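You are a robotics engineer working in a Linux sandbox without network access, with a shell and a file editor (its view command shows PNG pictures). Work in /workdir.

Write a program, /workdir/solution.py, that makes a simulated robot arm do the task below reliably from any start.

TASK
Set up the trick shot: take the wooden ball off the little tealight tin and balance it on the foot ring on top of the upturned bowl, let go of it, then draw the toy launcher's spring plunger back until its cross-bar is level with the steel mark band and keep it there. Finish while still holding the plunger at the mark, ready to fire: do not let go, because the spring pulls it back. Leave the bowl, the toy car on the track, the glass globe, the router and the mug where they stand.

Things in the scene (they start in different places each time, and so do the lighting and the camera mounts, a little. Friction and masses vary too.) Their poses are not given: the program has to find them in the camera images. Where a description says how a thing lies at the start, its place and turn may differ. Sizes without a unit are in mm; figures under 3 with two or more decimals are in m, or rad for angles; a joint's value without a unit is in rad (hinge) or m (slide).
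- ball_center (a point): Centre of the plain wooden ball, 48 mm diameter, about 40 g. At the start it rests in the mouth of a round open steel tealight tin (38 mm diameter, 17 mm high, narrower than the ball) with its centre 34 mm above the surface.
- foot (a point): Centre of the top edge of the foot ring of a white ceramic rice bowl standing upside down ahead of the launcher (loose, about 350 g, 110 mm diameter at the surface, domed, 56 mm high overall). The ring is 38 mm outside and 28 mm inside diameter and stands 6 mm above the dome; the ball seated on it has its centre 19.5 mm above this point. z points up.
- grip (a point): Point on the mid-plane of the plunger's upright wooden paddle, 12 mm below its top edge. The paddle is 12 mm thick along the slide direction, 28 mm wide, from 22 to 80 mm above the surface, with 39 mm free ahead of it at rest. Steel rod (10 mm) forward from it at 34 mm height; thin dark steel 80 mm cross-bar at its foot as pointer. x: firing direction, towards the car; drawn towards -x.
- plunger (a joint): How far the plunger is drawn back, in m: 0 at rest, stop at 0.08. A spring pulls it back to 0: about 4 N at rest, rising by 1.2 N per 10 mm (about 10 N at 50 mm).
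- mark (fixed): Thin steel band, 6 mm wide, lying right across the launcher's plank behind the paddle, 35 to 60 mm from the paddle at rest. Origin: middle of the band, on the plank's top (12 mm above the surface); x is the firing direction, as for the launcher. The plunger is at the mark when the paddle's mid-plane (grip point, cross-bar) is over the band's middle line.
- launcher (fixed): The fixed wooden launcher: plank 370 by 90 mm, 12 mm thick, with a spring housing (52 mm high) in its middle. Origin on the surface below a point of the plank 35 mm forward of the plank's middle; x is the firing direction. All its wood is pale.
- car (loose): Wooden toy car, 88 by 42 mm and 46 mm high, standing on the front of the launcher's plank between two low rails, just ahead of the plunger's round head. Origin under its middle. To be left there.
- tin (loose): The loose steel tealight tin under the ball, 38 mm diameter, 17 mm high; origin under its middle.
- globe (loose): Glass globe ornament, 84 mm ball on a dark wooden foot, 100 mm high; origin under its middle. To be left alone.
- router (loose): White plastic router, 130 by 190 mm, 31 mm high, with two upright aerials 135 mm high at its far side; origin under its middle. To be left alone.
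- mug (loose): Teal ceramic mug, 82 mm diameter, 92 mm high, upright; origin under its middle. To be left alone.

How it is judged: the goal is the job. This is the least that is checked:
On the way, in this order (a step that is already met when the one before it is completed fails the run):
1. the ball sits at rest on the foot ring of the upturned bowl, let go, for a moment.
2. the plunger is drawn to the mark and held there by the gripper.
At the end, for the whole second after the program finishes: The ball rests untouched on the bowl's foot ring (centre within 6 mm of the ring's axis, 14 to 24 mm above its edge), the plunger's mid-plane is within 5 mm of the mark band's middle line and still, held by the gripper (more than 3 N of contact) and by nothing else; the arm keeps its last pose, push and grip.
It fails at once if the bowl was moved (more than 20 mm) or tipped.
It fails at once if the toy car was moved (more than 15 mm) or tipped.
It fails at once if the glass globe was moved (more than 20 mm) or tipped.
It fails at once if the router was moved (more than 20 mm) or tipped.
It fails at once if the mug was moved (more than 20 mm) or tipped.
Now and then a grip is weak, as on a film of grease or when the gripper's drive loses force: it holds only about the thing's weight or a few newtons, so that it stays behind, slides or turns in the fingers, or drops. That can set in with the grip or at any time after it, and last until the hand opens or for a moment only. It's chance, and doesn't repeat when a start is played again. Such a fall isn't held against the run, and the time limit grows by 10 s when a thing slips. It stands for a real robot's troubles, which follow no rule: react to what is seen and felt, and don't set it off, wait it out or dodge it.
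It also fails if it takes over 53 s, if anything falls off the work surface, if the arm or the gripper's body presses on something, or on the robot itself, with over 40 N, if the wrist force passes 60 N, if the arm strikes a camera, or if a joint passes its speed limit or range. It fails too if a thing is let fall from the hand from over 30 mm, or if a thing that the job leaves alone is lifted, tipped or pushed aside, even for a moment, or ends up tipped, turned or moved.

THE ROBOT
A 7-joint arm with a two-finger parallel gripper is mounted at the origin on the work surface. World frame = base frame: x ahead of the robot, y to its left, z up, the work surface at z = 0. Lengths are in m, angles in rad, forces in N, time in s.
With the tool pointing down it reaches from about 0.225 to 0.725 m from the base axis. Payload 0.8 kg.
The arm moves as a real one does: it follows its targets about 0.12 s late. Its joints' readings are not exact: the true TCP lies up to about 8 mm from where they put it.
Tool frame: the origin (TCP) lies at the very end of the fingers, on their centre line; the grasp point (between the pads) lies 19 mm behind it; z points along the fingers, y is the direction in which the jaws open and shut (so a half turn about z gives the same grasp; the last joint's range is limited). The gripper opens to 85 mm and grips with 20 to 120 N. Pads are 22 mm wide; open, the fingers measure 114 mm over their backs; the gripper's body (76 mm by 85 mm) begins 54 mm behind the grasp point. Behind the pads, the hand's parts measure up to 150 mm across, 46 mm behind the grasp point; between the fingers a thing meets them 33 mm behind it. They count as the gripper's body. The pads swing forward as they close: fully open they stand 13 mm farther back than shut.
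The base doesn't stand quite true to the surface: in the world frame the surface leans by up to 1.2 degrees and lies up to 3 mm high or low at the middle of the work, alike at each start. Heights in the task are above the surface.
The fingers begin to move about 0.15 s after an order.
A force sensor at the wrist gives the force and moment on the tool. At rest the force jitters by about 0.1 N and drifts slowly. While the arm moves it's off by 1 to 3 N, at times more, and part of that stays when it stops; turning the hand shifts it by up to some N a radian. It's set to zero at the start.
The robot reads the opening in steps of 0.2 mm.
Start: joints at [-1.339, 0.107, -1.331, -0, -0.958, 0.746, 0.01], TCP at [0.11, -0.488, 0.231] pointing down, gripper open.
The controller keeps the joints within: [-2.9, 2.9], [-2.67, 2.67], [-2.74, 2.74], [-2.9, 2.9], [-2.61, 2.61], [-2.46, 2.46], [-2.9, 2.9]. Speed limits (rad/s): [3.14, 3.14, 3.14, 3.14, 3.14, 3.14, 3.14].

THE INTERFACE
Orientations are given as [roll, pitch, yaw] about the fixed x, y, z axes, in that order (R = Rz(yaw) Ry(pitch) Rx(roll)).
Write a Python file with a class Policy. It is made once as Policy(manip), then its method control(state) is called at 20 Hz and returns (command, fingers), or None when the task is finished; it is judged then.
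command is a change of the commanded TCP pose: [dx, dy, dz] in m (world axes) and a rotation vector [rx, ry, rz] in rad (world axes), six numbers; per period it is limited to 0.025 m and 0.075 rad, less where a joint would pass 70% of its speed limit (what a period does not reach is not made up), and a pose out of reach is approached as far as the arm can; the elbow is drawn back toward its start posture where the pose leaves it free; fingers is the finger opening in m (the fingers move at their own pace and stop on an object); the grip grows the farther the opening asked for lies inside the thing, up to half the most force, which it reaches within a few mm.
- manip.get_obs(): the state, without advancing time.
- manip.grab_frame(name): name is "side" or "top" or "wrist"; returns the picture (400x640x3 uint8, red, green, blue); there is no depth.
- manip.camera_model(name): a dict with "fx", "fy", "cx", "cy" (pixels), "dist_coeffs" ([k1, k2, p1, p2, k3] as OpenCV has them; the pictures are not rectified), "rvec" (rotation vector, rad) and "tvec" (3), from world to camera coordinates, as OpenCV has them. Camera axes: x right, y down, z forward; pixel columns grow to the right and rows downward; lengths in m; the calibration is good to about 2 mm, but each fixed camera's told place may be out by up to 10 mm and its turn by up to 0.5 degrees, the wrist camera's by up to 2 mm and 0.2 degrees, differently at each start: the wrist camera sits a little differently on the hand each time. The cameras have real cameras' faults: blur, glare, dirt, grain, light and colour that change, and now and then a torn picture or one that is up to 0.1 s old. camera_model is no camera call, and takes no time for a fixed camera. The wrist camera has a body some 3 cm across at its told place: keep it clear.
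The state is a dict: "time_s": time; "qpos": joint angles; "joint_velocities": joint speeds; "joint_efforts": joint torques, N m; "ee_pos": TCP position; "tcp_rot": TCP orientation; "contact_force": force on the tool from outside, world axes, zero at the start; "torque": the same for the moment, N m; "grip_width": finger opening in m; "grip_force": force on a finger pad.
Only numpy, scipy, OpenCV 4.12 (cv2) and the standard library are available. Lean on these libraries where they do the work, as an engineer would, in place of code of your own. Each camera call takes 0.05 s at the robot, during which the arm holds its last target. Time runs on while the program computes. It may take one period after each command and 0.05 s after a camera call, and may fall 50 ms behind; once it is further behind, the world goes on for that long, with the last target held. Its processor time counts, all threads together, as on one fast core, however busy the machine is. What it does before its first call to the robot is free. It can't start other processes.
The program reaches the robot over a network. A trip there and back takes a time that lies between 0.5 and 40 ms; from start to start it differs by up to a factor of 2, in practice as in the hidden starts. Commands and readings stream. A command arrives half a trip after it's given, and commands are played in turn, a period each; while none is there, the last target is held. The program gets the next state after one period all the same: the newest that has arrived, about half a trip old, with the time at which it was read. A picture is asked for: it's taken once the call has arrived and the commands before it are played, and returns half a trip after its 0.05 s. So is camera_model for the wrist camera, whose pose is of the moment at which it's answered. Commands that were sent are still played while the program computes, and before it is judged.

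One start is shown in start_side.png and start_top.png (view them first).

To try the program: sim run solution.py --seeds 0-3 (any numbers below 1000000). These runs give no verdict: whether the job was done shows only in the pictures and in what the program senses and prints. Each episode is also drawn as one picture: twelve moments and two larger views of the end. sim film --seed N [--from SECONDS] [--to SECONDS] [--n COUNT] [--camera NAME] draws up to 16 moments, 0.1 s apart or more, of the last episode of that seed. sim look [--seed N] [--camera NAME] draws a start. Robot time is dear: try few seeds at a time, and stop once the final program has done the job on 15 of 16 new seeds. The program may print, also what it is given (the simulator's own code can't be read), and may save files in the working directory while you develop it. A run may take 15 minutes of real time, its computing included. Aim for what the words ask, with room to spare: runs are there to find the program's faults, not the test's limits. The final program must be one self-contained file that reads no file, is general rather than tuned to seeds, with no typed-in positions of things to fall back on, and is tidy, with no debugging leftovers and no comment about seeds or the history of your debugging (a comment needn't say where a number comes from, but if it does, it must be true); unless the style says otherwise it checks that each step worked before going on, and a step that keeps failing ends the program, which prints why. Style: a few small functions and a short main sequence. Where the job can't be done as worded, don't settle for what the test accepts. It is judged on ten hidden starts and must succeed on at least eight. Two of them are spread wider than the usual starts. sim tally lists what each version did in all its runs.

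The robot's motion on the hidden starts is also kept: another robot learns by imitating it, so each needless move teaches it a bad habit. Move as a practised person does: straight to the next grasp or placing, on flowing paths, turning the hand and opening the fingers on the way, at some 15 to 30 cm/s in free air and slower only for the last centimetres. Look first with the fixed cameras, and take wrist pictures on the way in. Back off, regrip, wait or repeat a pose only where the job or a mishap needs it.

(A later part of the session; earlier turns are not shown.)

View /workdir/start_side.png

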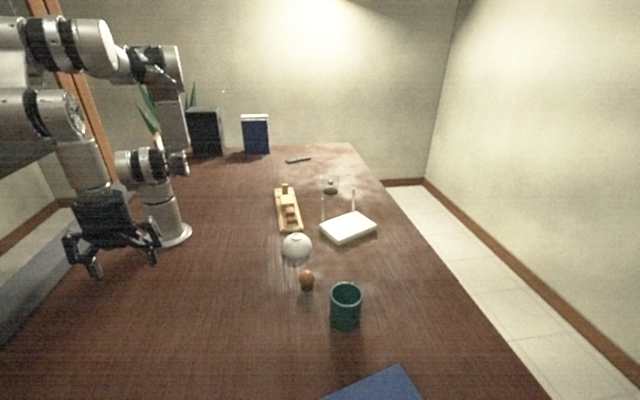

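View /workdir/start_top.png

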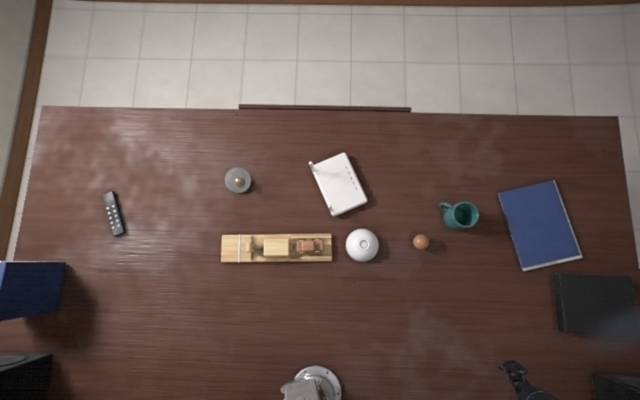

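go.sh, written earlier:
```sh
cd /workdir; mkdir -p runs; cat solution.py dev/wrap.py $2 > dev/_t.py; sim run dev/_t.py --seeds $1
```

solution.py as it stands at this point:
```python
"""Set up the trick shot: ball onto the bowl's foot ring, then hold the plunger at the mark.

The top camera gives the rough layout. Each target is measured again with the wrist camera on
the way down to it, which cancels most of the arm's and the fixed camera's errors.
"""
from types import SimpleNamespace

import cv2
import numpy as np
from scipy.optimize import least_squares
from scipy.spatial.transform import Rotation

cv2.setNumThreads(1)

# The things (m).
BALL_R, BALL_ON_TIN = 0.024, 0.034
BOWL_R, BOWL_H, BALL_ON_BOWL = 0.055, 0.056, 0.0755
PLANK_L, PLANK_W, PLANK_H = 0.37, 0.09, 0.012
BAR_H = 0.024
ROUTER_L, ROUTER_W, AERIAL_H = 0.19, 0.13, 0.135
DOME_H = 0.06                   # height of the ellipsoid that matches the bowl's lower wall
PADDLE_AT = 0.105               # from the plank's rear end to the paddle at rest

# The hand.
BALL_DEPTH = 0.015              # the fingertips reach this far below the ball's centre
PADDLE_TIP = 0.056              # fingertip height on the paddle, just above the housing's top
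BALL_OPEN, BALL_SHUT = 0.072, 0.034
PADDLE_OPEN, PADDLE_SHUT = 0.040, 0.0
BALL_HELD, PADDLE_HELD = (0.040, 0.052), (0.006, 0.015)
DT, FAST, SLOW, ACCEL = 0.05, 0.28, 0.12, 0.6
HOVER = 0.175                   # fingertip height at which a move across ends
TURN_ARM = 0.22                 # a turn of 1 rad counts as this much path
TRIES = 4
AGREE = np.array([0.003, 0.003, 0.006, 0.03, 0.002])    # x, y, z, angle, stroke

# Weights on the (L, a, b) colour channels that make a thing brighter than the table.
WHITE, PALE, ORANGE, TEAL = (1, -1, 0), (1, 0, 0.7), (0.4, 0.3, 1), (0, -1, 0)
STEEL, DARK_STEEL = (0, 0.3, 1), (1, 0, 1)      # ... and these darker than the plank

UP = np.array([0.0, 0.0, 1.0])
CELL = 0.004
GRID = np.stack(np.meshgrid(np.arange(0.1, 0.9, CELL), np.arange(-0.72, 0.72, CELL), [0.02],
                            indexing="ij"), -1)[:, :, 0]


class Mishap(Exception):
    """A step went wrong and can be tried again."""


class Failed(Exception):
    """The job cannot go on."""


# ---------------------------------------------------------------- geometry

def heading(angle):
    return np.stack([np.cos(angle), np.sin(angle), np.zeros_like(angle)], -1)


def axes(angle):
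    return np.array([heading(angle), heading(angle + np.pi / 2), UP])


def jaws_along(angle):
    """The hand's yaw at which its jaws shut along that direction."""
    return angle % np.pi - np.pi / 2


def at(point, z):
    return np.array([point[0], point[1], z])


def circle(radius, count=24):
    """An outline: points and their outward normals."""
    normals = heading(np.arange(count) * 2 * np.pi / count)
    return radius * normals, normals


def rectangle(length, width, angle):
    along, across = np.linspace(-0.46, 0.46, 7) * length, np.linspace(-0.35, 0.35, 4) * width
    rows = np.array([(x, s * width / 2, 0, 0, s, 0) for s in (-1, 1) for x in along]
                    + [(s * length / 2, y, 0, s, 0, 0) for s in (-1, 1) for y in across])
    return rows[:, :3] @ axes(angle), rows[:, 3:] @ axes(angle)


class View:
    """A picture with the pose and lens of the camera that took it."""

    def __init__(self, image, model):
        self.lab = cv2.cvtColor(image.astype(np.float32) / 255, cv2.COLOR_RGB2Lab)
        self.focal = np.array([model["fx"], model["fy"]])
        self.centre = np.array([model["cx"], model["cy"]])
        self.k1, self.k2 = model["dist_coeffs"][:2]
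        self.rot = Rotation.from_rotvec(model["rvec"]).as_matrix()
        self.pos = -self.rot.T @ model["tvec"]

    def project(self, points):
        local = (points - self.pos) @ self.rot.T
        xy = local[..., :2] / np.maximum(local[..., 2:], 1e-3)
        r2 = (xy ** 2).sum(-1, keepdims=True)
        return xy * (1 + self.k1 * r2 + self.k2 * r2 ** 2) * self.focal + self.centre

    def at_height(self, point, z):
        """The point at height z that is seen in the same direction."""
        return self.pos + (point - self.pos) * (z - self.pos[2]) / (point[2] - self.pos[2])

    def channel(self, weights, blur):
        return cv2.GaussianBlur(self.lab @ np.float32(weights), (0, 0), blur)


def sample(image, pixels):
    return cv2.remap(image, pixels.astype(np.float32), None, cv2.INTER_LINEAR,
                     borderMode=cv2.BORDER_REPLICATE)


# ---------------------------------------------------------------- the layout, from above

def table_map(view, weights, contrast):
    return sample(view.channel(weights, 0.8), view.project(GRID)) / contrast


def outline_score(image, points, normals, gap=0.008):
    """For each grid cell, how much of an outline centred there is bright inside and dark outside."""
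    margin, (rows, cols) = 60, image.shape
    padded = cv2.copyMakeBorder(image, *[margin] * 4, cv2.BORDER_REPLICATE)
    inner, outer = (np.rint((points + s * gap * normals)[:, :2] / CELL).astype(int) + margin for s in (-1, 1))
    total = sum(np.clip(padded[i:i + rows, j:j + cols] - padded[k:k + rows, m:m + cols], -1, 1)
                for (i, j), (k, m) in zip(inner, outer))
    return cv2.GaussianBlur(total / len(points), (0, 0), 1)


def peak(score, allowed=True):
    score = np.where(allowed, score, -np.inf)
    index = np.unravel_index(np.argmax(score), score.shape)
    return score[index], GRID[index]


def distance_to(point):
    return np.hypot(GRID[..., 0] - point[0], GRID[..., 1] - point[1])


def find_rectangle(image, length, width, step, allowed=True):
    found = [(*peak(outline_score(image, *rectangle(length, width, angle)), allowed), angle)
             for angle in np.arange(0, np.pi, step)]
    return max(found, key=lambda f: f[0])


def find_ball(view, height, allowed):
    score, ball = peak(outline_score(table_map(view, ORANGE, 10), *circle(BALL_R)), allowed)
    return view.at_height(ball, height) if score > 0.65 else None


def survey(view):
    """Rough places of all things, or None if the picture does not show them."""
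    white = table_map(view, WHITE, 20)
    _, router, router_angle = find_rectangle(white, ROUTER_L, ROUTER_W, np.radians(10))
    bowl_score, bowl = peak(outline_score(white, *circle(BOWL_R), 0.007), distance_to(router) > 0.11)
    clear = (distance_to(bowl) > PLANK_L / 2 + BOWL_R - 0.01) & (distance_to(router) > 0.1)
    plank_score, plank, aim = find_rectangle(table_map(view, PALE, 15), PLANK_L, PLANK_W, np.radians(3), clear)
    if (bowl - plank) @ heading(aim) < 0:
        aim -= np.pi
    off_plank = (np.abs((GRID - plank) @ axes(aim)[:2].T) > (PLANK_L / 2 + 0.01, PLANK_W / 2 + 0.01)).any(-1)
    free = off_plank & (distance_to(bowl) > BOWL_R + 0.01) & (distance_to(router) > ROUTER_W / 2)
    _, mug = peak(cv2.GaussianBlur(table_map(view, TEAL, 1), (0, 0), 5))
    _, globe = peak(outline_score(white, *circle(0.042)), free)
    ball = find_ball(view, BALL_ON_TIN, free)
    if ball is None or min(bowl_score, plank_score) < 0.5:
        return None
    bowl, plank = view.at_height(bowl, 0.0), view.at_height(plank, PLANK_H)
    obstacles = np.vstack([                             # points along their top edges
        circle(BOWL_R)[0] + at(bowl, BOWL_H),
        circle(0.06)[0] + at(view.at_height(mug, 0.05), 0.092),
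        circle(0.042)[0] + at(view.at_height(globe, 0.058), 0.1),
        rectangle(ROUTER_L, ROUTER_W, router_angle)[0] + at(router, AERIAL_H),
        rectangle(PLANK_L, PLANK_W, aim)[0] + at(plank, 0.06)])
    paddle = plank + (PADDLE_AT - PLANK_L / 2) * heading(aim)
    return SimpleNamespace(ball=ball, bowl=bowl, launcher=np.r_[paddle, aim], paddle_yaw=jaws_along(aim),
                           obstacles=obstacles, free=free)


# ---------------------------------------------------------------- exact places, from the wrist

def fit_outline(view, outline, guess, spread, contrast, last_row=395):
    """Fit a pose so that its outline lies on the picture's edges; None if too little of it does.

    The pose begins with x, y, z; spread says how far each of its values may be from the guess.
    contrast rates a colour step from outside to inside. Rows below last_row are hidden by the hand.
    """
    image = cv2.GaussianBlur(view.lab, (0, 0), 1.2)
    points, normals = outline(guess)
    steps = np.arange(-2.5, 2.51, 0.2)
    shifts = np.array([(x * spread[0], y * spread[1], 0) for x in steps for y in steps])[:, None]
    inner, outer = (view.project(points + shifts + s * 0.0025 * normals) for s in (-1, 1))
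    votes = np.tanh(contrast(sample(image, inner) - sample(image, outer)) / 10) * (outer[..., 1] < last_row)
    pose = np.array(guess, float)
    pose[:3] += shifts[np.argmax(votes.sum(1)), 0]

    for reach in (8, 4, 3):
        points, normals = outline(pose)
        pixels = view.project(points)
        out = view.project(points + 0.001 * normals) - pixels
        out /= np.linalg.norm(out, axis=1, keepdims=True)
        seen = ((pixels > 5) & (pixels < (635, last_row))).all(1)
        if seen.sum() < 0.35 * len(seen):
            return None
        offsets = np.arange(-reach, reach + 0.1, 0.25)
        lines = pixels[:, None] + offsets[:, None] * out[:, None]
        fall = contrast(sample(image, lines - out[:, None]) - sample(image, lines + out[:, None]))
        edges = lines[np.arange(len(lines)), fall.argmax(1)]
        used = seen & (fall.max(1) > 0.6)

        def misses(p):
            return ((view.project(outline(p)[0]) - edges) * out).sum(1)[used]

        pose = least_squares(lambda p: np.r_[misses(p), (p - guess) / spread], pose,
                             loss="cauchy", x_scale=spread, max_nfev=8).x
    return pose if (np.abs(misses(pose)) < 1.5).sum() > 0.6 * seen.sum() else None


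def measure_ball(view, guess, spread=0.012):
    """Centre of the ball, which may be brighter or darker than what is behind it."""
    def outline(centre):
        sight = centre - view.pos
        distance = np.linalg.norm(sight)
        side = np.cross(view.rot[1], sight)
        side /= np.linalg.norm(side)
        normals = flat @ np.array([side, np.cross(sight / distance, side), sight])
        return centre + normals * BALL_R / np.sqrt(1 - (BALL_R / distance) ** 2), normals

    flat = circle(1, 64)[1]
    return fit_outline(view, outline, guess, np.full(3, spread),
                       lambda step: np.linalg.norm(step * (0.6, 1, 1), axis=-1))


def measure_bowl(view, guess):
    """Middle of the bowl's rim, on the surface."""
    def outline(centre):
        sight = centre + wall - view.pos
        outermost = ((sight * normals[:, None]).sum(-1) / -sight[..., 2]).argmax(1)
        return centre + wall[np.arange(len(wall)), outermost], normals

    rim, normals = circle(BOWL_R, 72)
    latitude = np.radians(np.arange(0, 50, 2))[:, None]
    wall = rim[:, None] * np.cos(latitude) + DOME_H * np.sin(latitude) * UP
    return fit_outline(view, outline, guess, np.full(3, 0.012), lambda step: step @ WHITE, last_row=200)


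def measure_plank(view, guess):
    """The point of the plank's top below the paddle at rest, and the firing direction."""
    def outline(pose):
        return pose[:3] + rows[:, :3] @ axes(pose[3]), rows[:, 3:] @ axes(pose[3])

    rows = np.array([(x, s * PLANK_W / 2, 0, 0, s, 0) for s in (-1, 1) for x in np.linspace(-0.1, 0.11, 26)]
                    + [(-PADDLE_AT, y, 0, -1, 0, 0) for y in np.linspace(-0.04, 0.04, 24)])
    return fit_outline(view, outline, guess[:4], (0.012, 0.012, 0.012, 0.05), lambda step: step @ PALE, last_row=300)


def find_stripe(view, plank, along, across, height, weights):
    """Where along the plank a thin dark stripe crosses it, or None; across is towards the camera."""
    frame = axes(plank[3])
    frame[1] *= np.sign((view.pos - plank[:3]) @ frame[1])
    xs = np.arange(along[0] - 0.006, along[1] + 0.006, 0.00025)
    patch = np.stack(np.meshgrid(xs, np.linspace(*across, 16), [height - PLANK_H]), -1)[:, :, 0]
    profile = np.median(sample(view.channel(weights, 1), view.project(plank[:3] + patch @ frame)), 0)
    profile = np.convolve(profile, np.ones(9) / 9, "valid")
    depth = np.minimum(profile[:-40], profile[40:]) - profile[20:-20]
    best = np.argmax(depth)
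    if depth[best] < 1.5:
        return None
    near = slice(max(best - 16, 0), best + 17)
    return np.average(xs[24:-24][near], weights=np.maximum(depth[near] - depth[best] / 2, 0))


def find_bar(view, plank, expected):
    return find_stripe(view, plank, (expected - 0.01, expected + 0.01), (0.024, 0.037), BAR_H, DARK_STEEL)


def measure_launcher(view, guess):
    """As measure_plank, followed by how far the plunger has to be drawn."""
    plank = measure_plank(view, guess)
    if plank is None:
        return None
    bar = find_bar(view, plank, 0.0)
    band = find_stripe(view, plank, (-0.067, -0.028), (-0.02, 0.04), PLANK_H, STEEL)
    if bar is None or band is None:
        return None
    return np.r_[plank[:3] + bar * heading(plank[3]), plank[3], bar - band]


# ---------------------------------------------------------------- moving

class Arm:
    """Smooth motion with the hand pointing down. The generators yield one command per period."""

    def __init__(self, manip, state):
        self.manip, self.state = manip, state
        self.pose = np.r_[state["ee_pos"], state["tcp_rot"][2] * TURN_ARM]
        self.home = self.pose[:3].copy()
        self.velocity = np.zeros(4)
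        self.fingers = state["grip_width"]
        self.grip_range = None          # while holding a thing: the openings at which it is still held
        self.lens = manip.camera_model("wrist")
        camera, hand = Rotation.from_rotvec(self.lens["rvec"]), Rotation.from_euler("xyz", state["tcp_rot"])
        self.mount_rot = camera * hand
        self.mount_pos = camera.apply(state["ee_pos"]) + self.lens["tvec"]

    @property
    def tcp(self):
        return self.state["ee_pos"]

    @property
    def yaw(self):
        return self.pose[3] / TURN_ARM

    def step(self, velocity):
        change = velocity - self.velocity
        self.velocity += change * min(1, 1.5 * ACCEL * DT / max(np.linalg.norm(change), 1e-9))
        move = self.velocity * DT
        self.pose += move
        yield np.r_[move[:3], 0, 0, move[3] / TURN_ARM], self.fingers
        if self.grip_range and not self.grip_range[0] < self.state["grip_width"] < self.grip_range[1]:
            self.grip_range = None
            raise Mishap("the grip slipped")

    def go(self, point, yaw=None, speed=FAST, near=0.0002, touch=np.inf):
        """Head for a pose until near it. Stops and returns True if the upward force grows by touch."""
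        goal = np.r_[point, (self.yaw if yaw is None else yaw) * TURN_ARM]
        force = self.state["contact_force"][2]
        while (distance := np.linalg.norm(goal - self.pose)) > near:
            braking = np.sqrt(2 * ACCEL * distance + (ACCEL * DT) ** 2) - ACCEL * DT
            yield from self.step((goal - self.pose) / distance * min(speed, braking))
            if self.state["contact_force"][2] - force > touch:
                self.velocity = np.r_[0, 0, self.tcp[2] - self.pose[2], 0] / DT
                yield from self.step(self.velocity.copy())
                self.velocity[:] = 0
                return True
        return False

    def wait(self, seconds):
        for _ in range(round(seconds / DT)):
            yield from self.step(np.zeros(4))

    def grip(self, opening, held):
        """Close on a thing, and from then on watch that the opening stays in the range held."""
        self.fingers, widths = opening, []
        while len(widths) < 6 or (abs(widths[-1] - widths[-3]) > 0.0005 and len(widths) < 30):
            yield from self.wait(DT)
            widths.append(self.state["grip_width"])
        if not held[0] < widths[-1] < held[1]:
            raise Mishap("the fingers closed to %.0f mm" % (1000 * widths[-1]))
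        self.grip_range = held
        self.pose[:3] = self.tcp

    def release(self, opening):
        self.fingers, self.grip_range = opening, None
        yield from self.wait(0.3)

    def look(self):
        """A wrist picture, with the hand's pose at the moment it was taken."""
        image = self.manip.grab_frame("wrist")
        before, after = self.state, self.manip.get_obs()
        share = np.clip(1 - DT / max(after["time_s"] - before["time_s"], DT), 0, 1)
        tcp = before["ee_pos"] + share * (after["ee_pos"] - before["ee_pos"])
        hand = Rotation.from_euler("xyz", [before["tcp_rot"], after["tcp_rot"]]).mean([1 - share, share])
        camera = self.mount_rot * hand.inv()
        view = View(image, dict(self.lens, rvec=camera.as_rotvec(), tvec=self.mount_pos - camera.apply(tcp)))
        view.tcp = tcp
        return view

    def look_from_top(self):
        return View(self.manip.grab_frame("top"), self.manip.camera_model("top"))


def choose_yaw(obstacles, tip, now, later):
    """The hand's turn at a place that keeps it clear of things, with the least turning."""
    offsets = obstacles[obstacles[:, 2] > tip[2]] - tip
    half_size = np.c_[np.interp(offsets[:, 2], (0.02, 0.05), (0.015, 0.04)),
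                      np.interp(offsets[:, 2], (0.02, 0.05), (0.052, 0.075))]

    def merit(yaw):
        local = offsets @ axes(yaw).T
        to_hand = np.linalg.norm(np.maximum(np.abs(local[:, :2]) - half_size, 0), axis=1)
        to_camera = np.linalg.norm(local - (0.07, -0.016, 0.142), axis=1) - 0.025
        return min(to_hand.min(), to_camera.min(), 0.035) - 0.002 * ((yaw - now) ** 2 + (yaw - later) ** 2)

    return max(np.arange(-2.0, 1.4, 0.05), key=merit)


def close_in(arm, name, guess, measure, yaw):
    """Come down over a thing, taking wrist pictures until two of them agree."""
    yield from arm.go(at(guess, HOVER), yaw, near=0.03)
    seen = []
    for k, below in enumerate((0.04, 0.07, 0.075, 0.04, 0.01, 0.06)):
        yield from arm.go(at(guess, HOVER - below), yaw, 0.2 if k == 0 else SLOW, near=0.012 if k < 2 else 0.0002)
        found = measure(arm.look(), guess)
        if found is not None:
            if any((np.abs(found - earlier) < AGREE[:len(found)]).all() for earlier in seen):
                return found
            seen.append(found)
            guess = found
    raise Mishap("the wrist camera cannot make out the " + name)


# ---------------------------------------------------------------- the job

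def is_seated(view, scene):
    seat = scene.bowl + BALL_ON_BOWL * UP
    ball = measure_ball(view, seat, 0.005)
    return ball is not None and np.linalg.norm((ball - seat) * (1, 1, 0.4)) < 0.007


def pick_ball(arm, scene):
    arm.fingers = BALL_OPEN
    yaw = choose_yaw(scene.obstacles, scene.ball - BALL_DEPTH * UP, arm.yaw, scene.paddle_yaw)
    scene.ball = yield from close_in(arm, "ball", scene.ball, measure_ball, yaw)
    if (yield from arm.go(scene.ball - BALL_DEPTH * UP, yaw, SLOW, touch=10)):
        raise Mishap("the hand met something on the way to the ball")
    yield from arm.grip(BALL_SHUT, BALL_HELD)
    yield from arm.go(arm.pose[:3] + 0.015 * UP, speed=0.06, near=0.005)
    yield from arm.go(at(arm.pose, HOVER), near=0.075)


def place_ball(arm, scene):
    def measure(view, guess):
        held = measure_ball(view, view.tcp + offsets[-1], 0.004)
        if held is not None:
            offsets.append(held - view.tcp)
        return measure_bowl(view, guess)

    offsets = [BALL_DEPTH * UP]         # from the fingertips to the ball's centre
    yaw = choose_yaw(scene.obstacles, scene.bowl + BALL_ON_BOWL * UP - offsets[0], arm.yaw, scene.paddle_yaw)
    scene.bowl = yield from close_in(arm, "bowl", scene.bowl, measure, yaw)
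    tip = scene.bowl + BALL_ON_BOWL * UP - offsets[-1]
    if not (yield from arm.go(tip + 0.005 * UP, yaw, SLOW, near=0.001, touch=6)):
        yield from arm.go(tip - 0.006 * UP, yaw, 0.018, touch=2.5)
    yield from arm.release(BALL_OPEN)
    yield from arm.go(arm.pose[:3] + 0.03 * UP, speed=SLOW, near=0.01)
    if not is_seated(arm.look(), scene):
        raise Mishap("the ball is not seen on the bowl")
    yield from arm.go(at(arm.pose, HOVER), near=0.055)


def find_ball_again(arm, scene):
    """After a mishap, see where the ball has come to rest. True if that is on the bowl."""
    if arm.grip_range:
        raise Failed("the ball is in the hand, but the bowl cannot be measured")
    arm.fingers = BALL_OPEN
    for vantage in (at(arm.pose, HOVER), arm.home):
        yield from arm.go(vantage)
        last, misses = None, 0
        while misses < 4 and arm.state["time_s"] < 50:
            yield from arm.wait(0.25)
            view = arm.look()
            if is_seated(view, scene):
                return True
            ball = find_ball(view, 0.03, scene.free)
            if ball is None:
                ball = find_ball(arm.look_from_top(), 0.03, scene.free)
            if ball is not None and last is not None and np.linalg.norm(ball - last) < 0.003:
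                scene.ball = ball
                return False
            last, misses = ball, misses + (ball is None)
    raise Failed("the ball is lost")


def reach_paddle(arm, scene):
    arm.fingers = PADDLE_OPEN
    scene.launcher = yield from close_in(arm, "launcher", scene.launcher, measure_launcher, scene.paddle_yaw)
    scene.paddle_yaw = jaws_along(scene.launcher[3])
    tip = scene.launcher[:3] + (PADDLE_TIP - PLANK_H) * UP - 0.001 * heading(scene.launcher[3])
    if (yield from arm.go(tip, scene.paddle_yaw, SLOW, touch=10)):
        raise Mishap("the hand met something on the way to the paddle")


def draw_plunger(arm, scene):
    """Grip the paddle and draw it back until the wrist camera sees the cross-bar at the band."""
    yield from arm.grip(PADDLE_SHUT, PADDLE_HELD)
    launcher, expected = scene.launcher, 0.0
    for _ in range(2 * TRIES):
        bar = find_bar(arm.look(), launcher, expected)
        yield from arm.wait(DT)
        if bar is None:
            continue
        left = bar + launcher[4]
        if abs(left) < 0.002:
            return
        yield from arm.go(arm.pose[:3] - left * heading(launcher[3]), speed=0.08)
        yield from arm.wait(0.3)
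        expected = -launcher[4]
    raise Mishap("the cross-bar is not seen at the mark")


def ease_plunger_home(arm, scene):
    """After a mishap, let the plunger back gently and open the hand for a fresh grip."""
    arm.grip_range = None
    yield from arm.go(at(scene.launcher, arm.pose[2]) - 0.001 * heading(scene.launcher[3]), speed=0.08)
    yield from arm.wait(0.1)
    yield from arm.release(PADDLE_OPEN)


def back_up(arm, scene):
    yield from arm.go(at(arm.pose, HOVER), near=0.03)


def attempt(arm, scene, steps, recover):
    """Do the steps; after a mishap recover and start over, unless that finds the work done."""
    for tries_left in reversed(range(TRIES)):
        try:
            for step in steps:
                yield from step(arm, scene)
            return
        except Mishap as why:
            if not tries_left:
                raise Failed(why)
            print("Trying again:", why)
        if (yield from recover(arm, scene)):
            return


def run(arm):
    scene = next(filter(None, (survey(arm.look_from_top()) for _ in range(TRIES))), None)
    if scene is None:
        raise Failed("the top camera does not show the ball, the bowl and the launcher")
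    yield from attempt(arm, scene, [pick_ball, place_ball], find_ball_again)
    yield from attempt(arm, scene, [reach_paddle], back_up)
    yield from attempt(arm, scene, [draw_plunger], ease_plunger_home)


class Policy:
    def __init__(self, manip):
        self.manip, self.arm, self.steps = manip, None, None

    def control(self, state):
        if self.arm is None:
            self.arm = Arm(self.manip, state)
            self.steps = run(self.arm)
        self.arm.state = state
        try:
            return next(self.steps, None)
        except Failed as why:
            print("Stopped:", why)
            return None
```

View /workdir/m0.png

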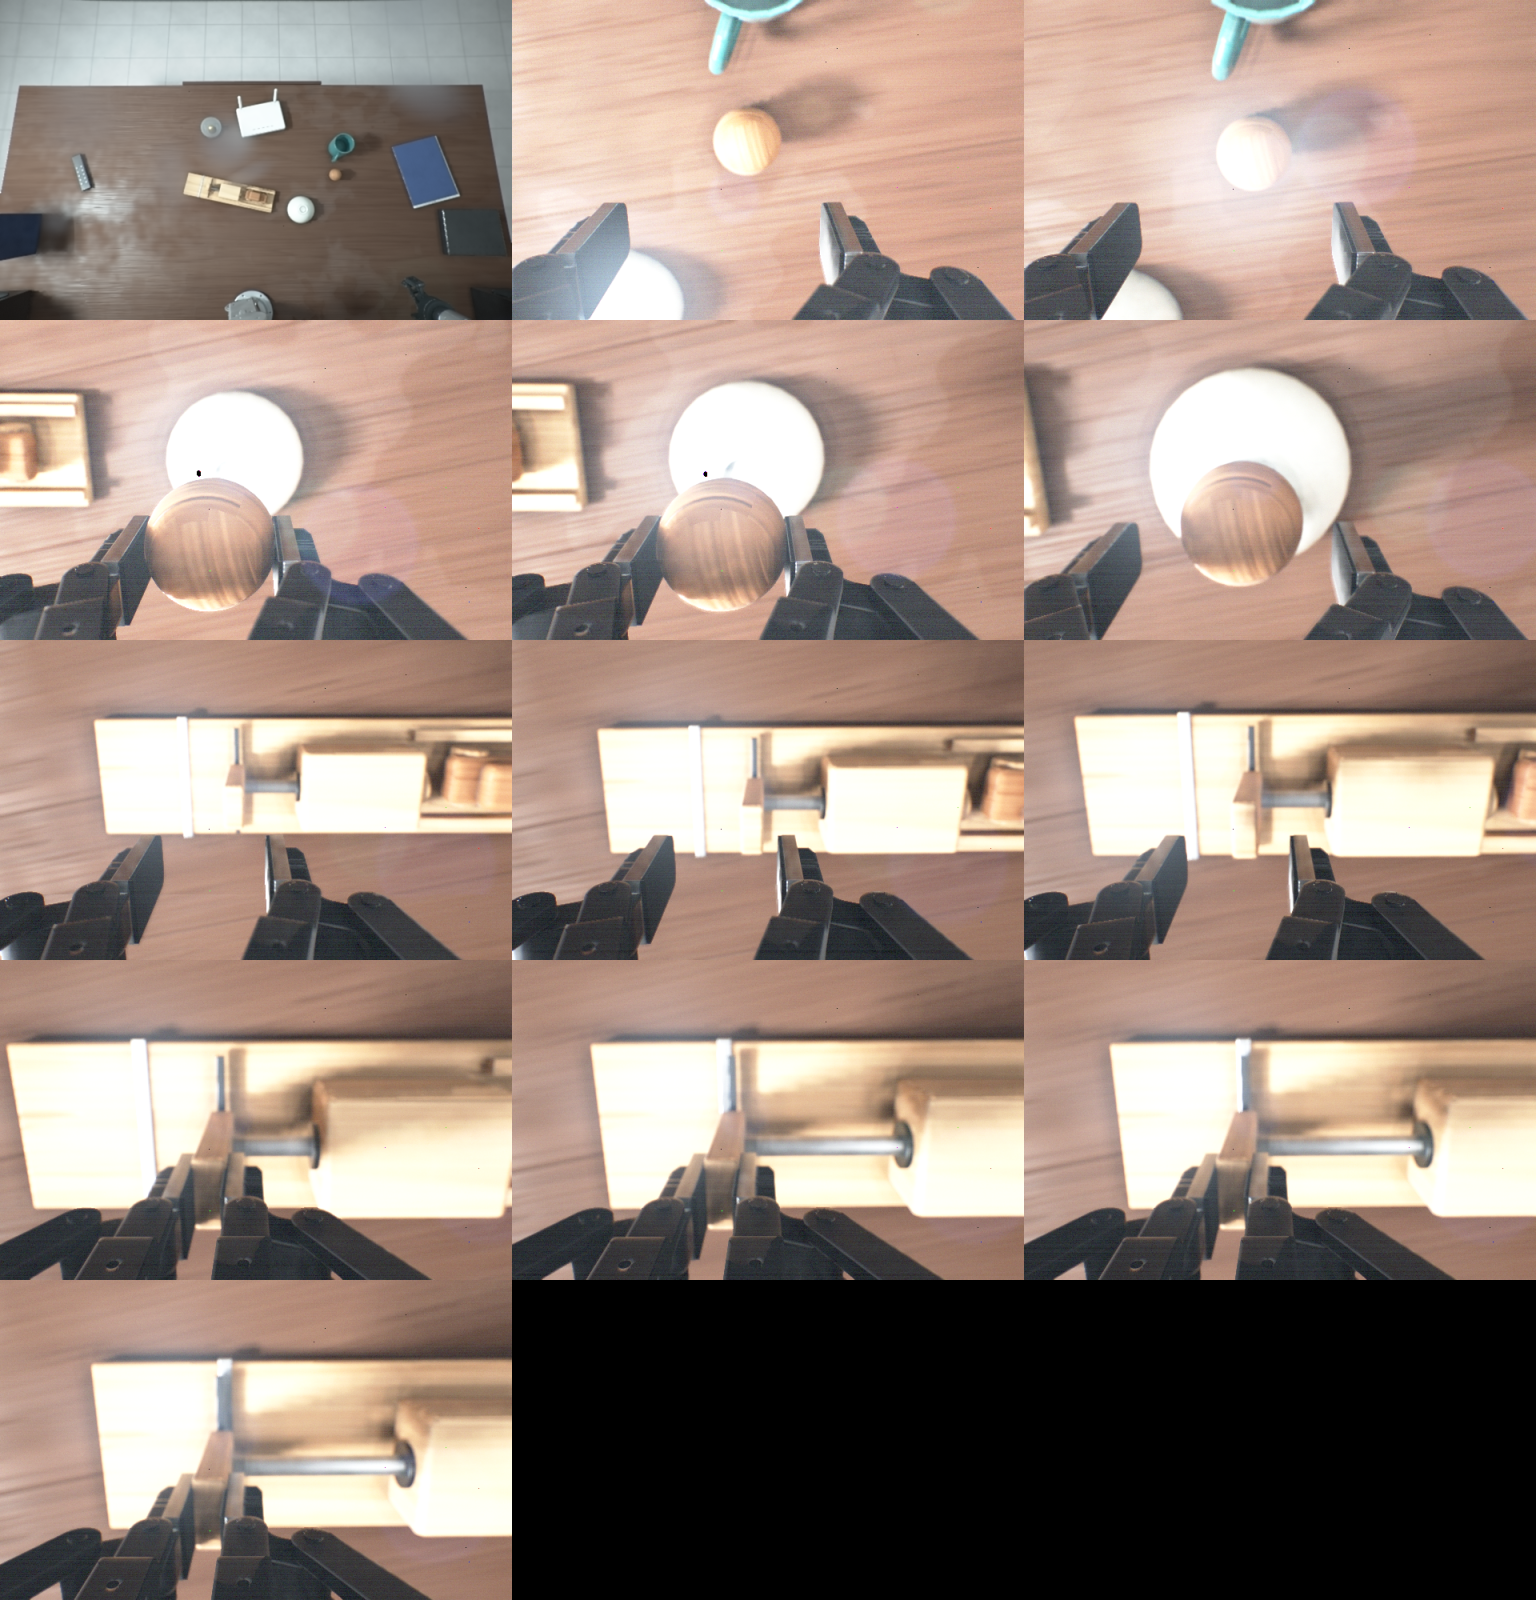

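```bash
cd /workdir; cat > dev/t4.py <<'E'
import sys;sys.path.insert(0,'.')
from solution import *
import pickle,glob,time
np.set_printoptions(precision=1,suppress=True,linewidth=200)
items=[]
for f in sorted(glob.glob('data/e_*')):
    log,pics,r=pickle.load(open(f,'rb'))
    items.append((View(*pics[6][1:3]),np.r_[r['plank']-.08*heading(r['ang']),r['ang']],pics[6][1]))
R=pickle.load(open(sorted(glob.glob('runs/*'))[1],'rb'))
for i in range(6,13): items.append((View(*R['pics'][i][:2]),np.array([.476,.168,.0144,-1.7809]),R['pics'][i][0]))
o=[]
for v,g,im in items:
    p=measure_plank(v,g);print(p*1e3)
    fr=axes(p[3]);P=np.stack(np.meshgrid(np.arange(-.075,.015,.00025),np.arange(.055,-.055,-.00025),[0]),-1)[:,:,0]
    o.append(sample(im,v.project(p[:3]+P@fr))[...,::-1])
o.append(o[0]*0)
cv2.imwrite('m0.png',np.vstack([np.hstack(o[i:i+4]) for i in (0,4,8)]))
E
python dev/t4.py
```

View /workdir/m0.png

```text
[  459.6   182.      9.  -1772.8]
[  420.6   160.3     9.1 -1440.1]
[  556.4   352.3    12.8 -1707.2]
[  568.7   368.6    10.6 -1749.4]
[  476.    167.4    12.8 -1776.5]
[  475.8   166.1    14.4 -1780.2]
[  475.6   166.3    14.3 -1781.2]
[  475.8   166.8    12.3 -1774.9]
[  476.5   164.9    16.9 -1776.2]
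[  476.6   165.3    16.7 -1776.5]
[  476.7   163.6    20.9 -1779. ]
```

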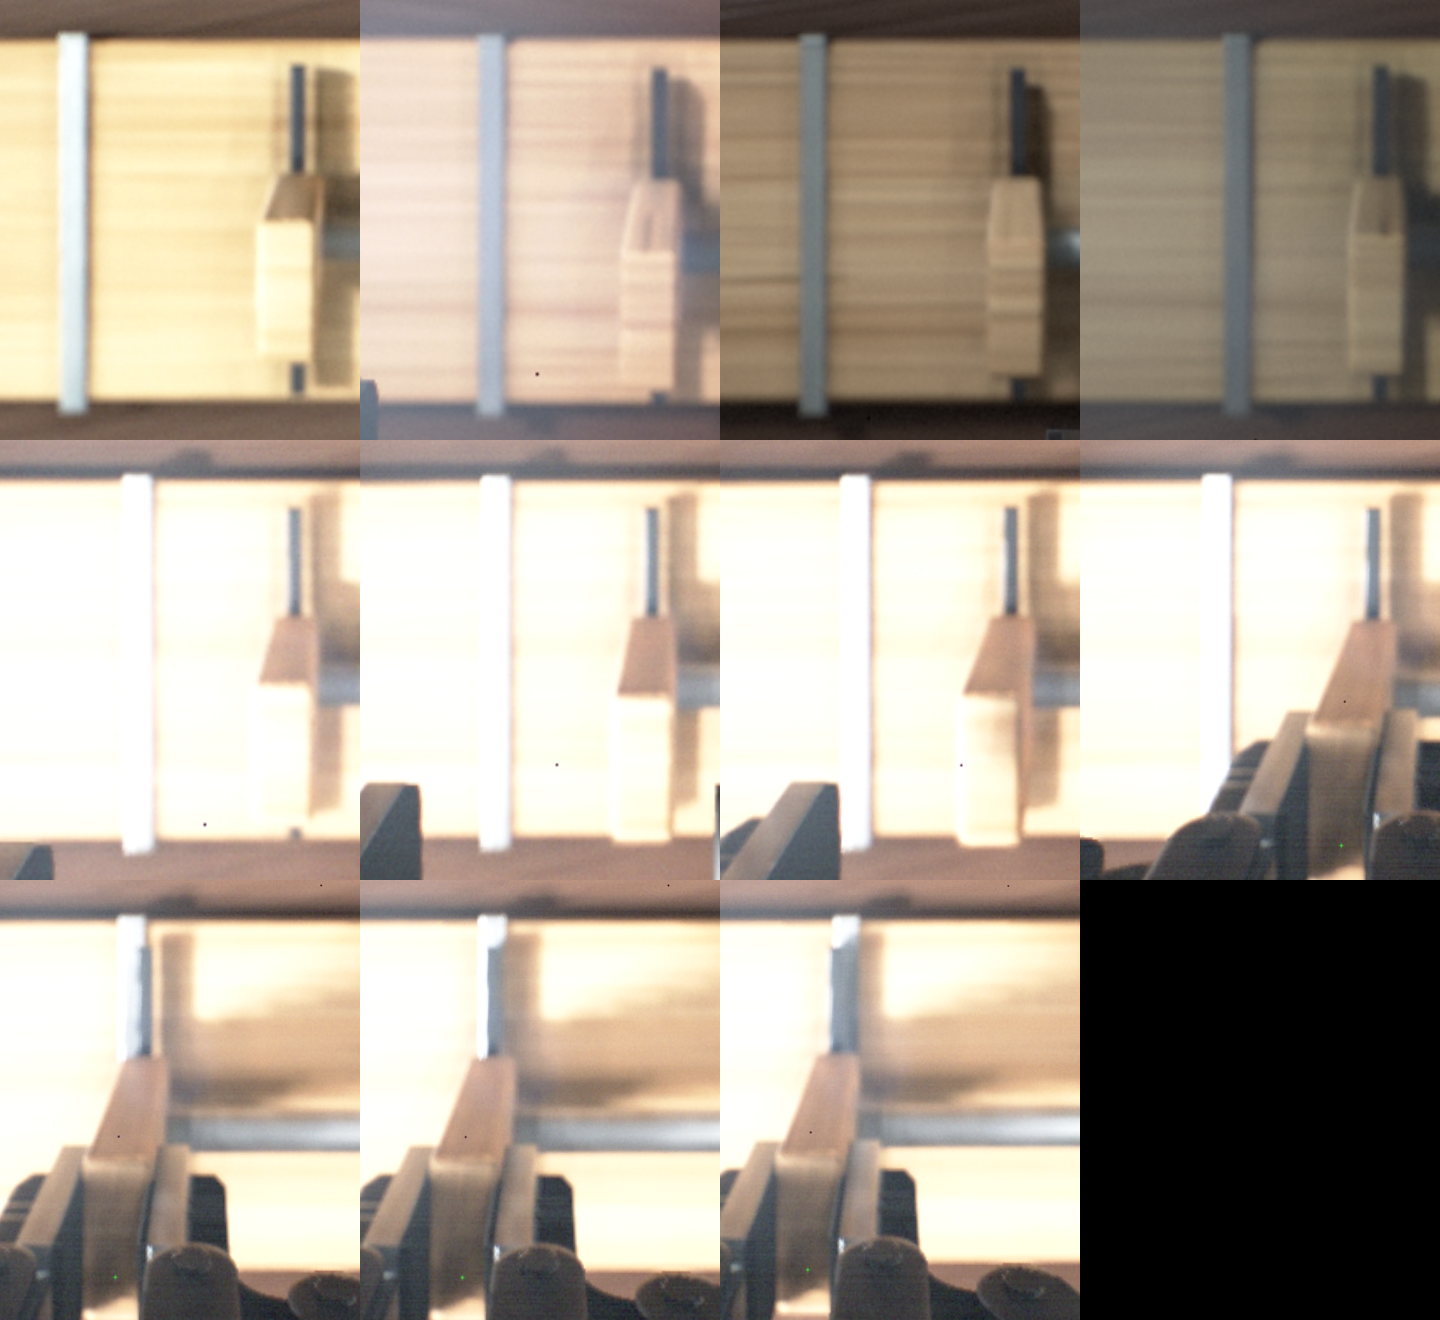

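```bash
cd /workdir; python - <<'E'
s=open('solution.py').read()
def rep(a,b):
    global s
    assert s.count(a)==1,(a,s.count(a))
    s=s.replace(a,b)
a=s.index("def find_stripe");b=s.index("def measure_launcher")
s=s[:a]+'''def find_stripe(view, plank, along, height, cues):
    """Where along the plank a thin stripe crosses it, or None.

    Each cue is a range across the plank (positive towards the camera) and the colour weights that
    make the stripe darker there than what lies on both sides of it.
    """
    frame = axes(plank[3])
    frame[1] *= np.sign((view.pos - plank[:3]) @ frame[1])
    xs = np.arange(along[0] - 0.006, along[1] + 0.006, 0.00025)
    depth = 0
    for across, weights in cues:
        patch = np.stack(np.meshgrid(xs, np.linspace(*across, 30), [height - PLANK_H]), -1)[:, :, 0]
        profile = sample(view.channel(weights, 1), view.project(plank[:3] + patch @ frame)).mean(0)
        profile = np.convolve(profile, np.ones(9) / 9, "valid")
        depth += np.minimum(profile[:-40], profile[40:]) - profile[20:-20]
    best = np.argmax(depth)
    if depth[best] < 1.5:
        return None
    near = slice(max(best - 16, 0), best + 17)
    return np.average(xs[24:-24][near], weights=np.maximum(depth[near] - depth[best] / 2, 0))


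def find_bar(view, plank, expected):
    """The cross-bar's dark arm beside the paddle."""
    return find_stripe(view, plank, (expected - 0.01, expected + 0.01), BAR_H, [((0.024, 0.037), (1, 0, 1))])


def find_band(view, plank):
    """The band is less yellow than the wood, and its end sticks out brightly over the plank's edge."""
    return find_stripe(view, plank, (-0.067, -0.028), PLANK_H,
                       [((-0.01, 0.044), (0, 0.3, 1)), ((0.0445, 0.0465), (-0.3, 0, 0.3))])


'''+s[b:]
rep('''    bar = find_bar(view, plank, 0.0)
    band = find_stripe(view, plank, (-0.067, -0.028), (-0.02, 0.04), PLANK_H, STEEL)
''','''    bar, band = find_bar(view, plank, 0.0), find_band(view, plank)
''')
rep("STEEL, DARK_STEEL = (0, 0.3, 1), (1, 0, 1)      # ... and these darker than the plank\n","")
a=s.index("def draw_plunger");b=s.index("def ease_plunger_home")
s=s[:a]+'''def draw_plunger(arm, scene):
    """Grip the paddle and draw it back until the wrist camera sees the cross-bar at the band."""
    yield from arm.grip(PADDLE_SHUT, PADDLE_HELD)
    launcher, expected = scene.launcher, 0.0
    for _ in range(2 * TRIES):
        bar = find_bar(arm.look(), launcher, expected)
        yield from arm.wait(DT)
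        if bar is not None:
            left = bar + launcher[4]
            if abs(left) < 0.003:
                return
            yield from arm.pull(-heading(launcher[3]), left)
            expected = -launcher[4]
    raise Mishap("the cross-bar is not seen at the mark")


'''+s[b:]
rep('''    def wait(self, seconds):''','''    def pull(self, direction, distance):
        """Move that far as measured, since the arm yields under load; give way to vertical force."""
        start, rest_force = self.tcp, self.state["contact_force"][2]
        for _ in range(60):
            left = distance - (self.tcp - start) @ direction
            if abs(left) < 0.0004:
                return (yield from self.wait(0.2))
            force = self.state["contact_force"] - rest_force * UP
            if np.linalg.norm(force) > 40:
                break
            yield from self.step(np.r_[np.clip(2.5 * left, -0.09, 0.09) * direction + 0.001 * force[2] * UP, 0])
        raise Mishap("the hand is held back")

    def wait(self, seconds):''')
rep("tip + 0.005 * UP","tip + 0.004 * UP")
rep("tip - 0.006 * UP, yaw, 0.018","tip - 0.009 * UP, yaw, 0.02")
open('solution.py','w').write(s)
E
cat >> dev/t4.py <<'E'
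for v,g,im in items[:7]:
    p=measure_plank(v,g);print(np.array([find_bar(v,p,0),find_band(v,p),find_stripe(v,p,(-.067,-.028),PLANK_H,[((0.0445, 0.0465), (-0.3, 0, 0.3))]),find_stripe(v,p,(-.067,-.028),PLANK_H,[((-0.01, 0.044), (0, 0.3, 1))])],float)*1e3)
E
python dev/t4.py | tail -7
cat > dev/summ.py <<'E'
import pickle,sys,numpy as np,cv2,re
sys.path.insert(0,'.')
from solution import *
np.set_printoptions(precision=1,suppress=True,linewidth=220)
txt=open(sys.argv[1]).read();rows=[]
for seed,body in re.findall(r'seed (\d+): (.*?)(?=\nseed |\Z)',txt,re.S):
    m=re.search(r'runs/\S+',body)
    if not m: print(seed,body);continue
    R=pickle.load(open(m.group(),'rb'));C=R['calls']
    print('==',seed,m.group(),body.split('\n')[0],re.search(r"\{.*\}",body).group(),[l.strip() for l in body.split('\n')[3:] if 'runs/' not in l])
    f=lambda r:'None' if r is None else str(np.round(np.array(r)*1e3,1))
    for n in ['measure_ball','measure_bowl','measure_launcher','find_bar']:
        print('  ',n[-6:],' '.join(f(c[3]) if c[3] is None or n!='measure_ball' or c[3][2]<.1 else 'h'+f(c[3]-R['pics'][c[2]][2]['ee_pos']) for c in C if c[0]==n))
    L=R['log'];rel=[i for i in range(1,len(L)) if L[i][2]>.07 and L[i-1][2]<.035]
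    bw=[c[3] for c in C if c[0]=='measure_bowl' and c[3] is not None]
    for i in rel: print('   release z',f(L[i+2][0]['ee_pos']),'dF',L[i+2][0]['contact_force']-L[i-7][0]['contact_force'])
    print('   yaws',[round(float(c[3]),2) for c in C if c[0]=='choose_yaw'],'end',L[-1][0]['contact_force']-L[-45][0]['contact_force'],f(L[-1][0]['grip_width']),round(L[-1][0]['grip_force']))
    ib=[c[2] for c in C if c[0]=='measure_ball'][-1]
    a=R['pics'][ib][0][40:400,140:460,::-1].copy();b=R['pics'][-1][0][40:400,140:460,::-1]
    cv2.putText(a,seed,(5,25),0,.8,(0,255,0),2);rows.append(np.hstack([a,b]))
while len(rows)%2: rows.append(rows[0]*0)
cv2.imwrite('m1.png',np.vstack([np.hstack(rows[i:i+2]) for i in range(0,len(rows),2)]))
E
sh dev/go.sh 1-6 > o.txt; python dev/summ.py o.txt
```

View /workdir/m1.png

```text
[ -0.5 -56.8 -57.1 -56.7]
[  1.2 -42.2 -42.7 -42.1]
[  1.1 -51.8 -52.  -51.7]
[  1.6 -35.7 -36.6 -35.5]
[ -1.1 -41.1 -40.9 -41.6]
[ -1.8 -41.4 -41.3 -41.9]
[ -1.9 -41.4 -41.3 -41.8]
== 1 runs/r_1799214092212.pkl ran (15.77 s, 0.34 s of it while the program computed) {'wrist_N': 10.58, 'joint_speed': 0.17} []
   e_ball [ 514.  -288.6   25.9] [ 513.9 -288.5   26.7] h[-0.8  1.9 12.5] h[-1.1  1.3 11.9] [554.   86.7  69.8]
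   e_bowl [554.2  86.7  -6.3] [554.   86.   -7.8]
   uncher [  481.6   440.2    10.5 -1366.5    51.4] [  481.8   439.     10.2 -1366.     51.7]
   nd_bar -1.8 -1.2 -0.6 -51.8
   release z [555.   85.1  55.9] dF [-0.7  0.4  5.6]
   yaws [-0.55, -0.15] end [ 2.4 -9.9  2.9] 10.9 61
== 2 runs/r_1799214090399.pkl ran (15.26 s, 0.29 s of it while the program computed) {'wrist_N': 10.1, 'joint_speed': 0.19} []
   e_ball [ 546.4 -208.8   27.6] [ 547.2 -208.7   28.7] None h[-2.  -0.  11.9] [438.6 -50.6  68.5]
   e_bowl [438.2 -50.5  -4.7] [438.4 -50.3  -4.7]
   uncher [  503.7   306.9     8.  -1745.9    45.9] [  504.2   307.9     9.5 -1749.     45.1]
   nd_bar 0.6 -0.2 -0.0 -42.5
   release z [440.5 -50.7  56.2] dF [-1.  -0.6  8.4]
   yaws [-0.5, -0.35] end [ 0.  -9.8  2.8] 10.9 61
== 3 runs/r_1799214092748.pkl ran (15.16 s, 0.3 s of it while the program computed) {'wrist_N': 12.38, 'joint_speed': 0.2} []
   e_ball [ 483.3 -246.3   26.8] [ 483.  -246.    26.5] h[-0.5  0.4 13.9] h[-0.8  0.1 14. ] [431.8  -0.2  70.1]
   e_bowl [431.2   0.2  -4.7] [431.2  -0.   -4.5]
   uncher [  419.8   363.4     3.8 -1527.5    59.3] [  420.    362.8     9.  -1529.2    57.9]
   nd_bar 1.9 -0.2 7.6 -57.9
   release z [432.    0.1  55.4] dF [-0.5 -1.3  3.6]
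   yaws [-0.65, -0.3] end [  4.  -11.1   0.1] 10.9 60
== 4 runs/r_1799214091207.pkl ran (15.79 s, 0.34 s of it while the program computed) {'wrist_N': 10.66, 'joint_speed': 0.23} []
   e_ball [ 567.7 -200.8   23.7] [ 567.3 -201.    24.3] h[-1.7  0.9 14.1] h[-1.1  0.3 15.3] [443.5 -86.9  65.1]
   e_bowl [443.7 -87.   -8.1] [444.5 -87.5  -6.9]
   uncher [  509.4   270.7     7.9 -1747.     45.1] [  507.9   262.3     7.7 -1748.3    53.3] [  508.1   262.1     9.3 -1751.8    53.4]
   nd_bar -0.4 8.1 7.7 -0.3 -53.5
   release z [445.9 -88.3  51.4] dF [-1.3 -0.9  8.9]
   yaws [-0.8, -0.5] end [ -0.4 -21.   -2. ] 10.9 60
== 5 runs/r_1799214109578.pkl ran (14.95 s, 0.28 s of it while the program computed) {'wrist_N': 11.22, 'joint_speed': 0.19} []
   e_ball [ 445.4 -233.6   24.8] [ 445.5 -234.1   26.4] h[-1.6  1.  13.6] h[-2.   0.6 13.7] [515.  -95.4  68. ]
   e_bowl [514.8 -95.9  -6.3] [514.8 -96.   -5.9]
   uncher [  545.4   265.9    10.1 -1660.4    59.7] [  545.2   265.5     9.8 -1660.4    60.1]
   nd_bar 0.1 1.0 -0.4 -58.6
   release z [517.2 -97.   54.4] dF [-0.3 -0.5  6.2]
   yaws [-1.3, -0.7] end [  0.8 -15.   -1.7] 10.9 61
== 6 runs/r_1799214111630.pkl ran (15.24 s, 0.28 s of it while the program computed) {'wrist_N': 8.89, 'joint_speed': 0.23} []
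   e_ball [ 511.7 -434.6   29.1] [ 511.3 -434.    28.6] h[-0.9 -0.1  6.2] h[-1.2 -0.3  5.3] [439.6   3.3  71.6]
   e_bowl [438.7   3.7  -4.9] [438.3   3.7  -5.5]
   uncher [  453.4   348.7    11.  -1617.     37.2] [  453.2   348.3    10.6 -1617.8    37.2]
   nd_bar 1.3 1.6 -0.3 -35.3
   release z [439.8   4.3  64.6] dF [ 0.4 -0.3  3.3]
   yaws [-0.7, -0.4] end [ 0.7 -8.7  0.9] 10.9 61
```

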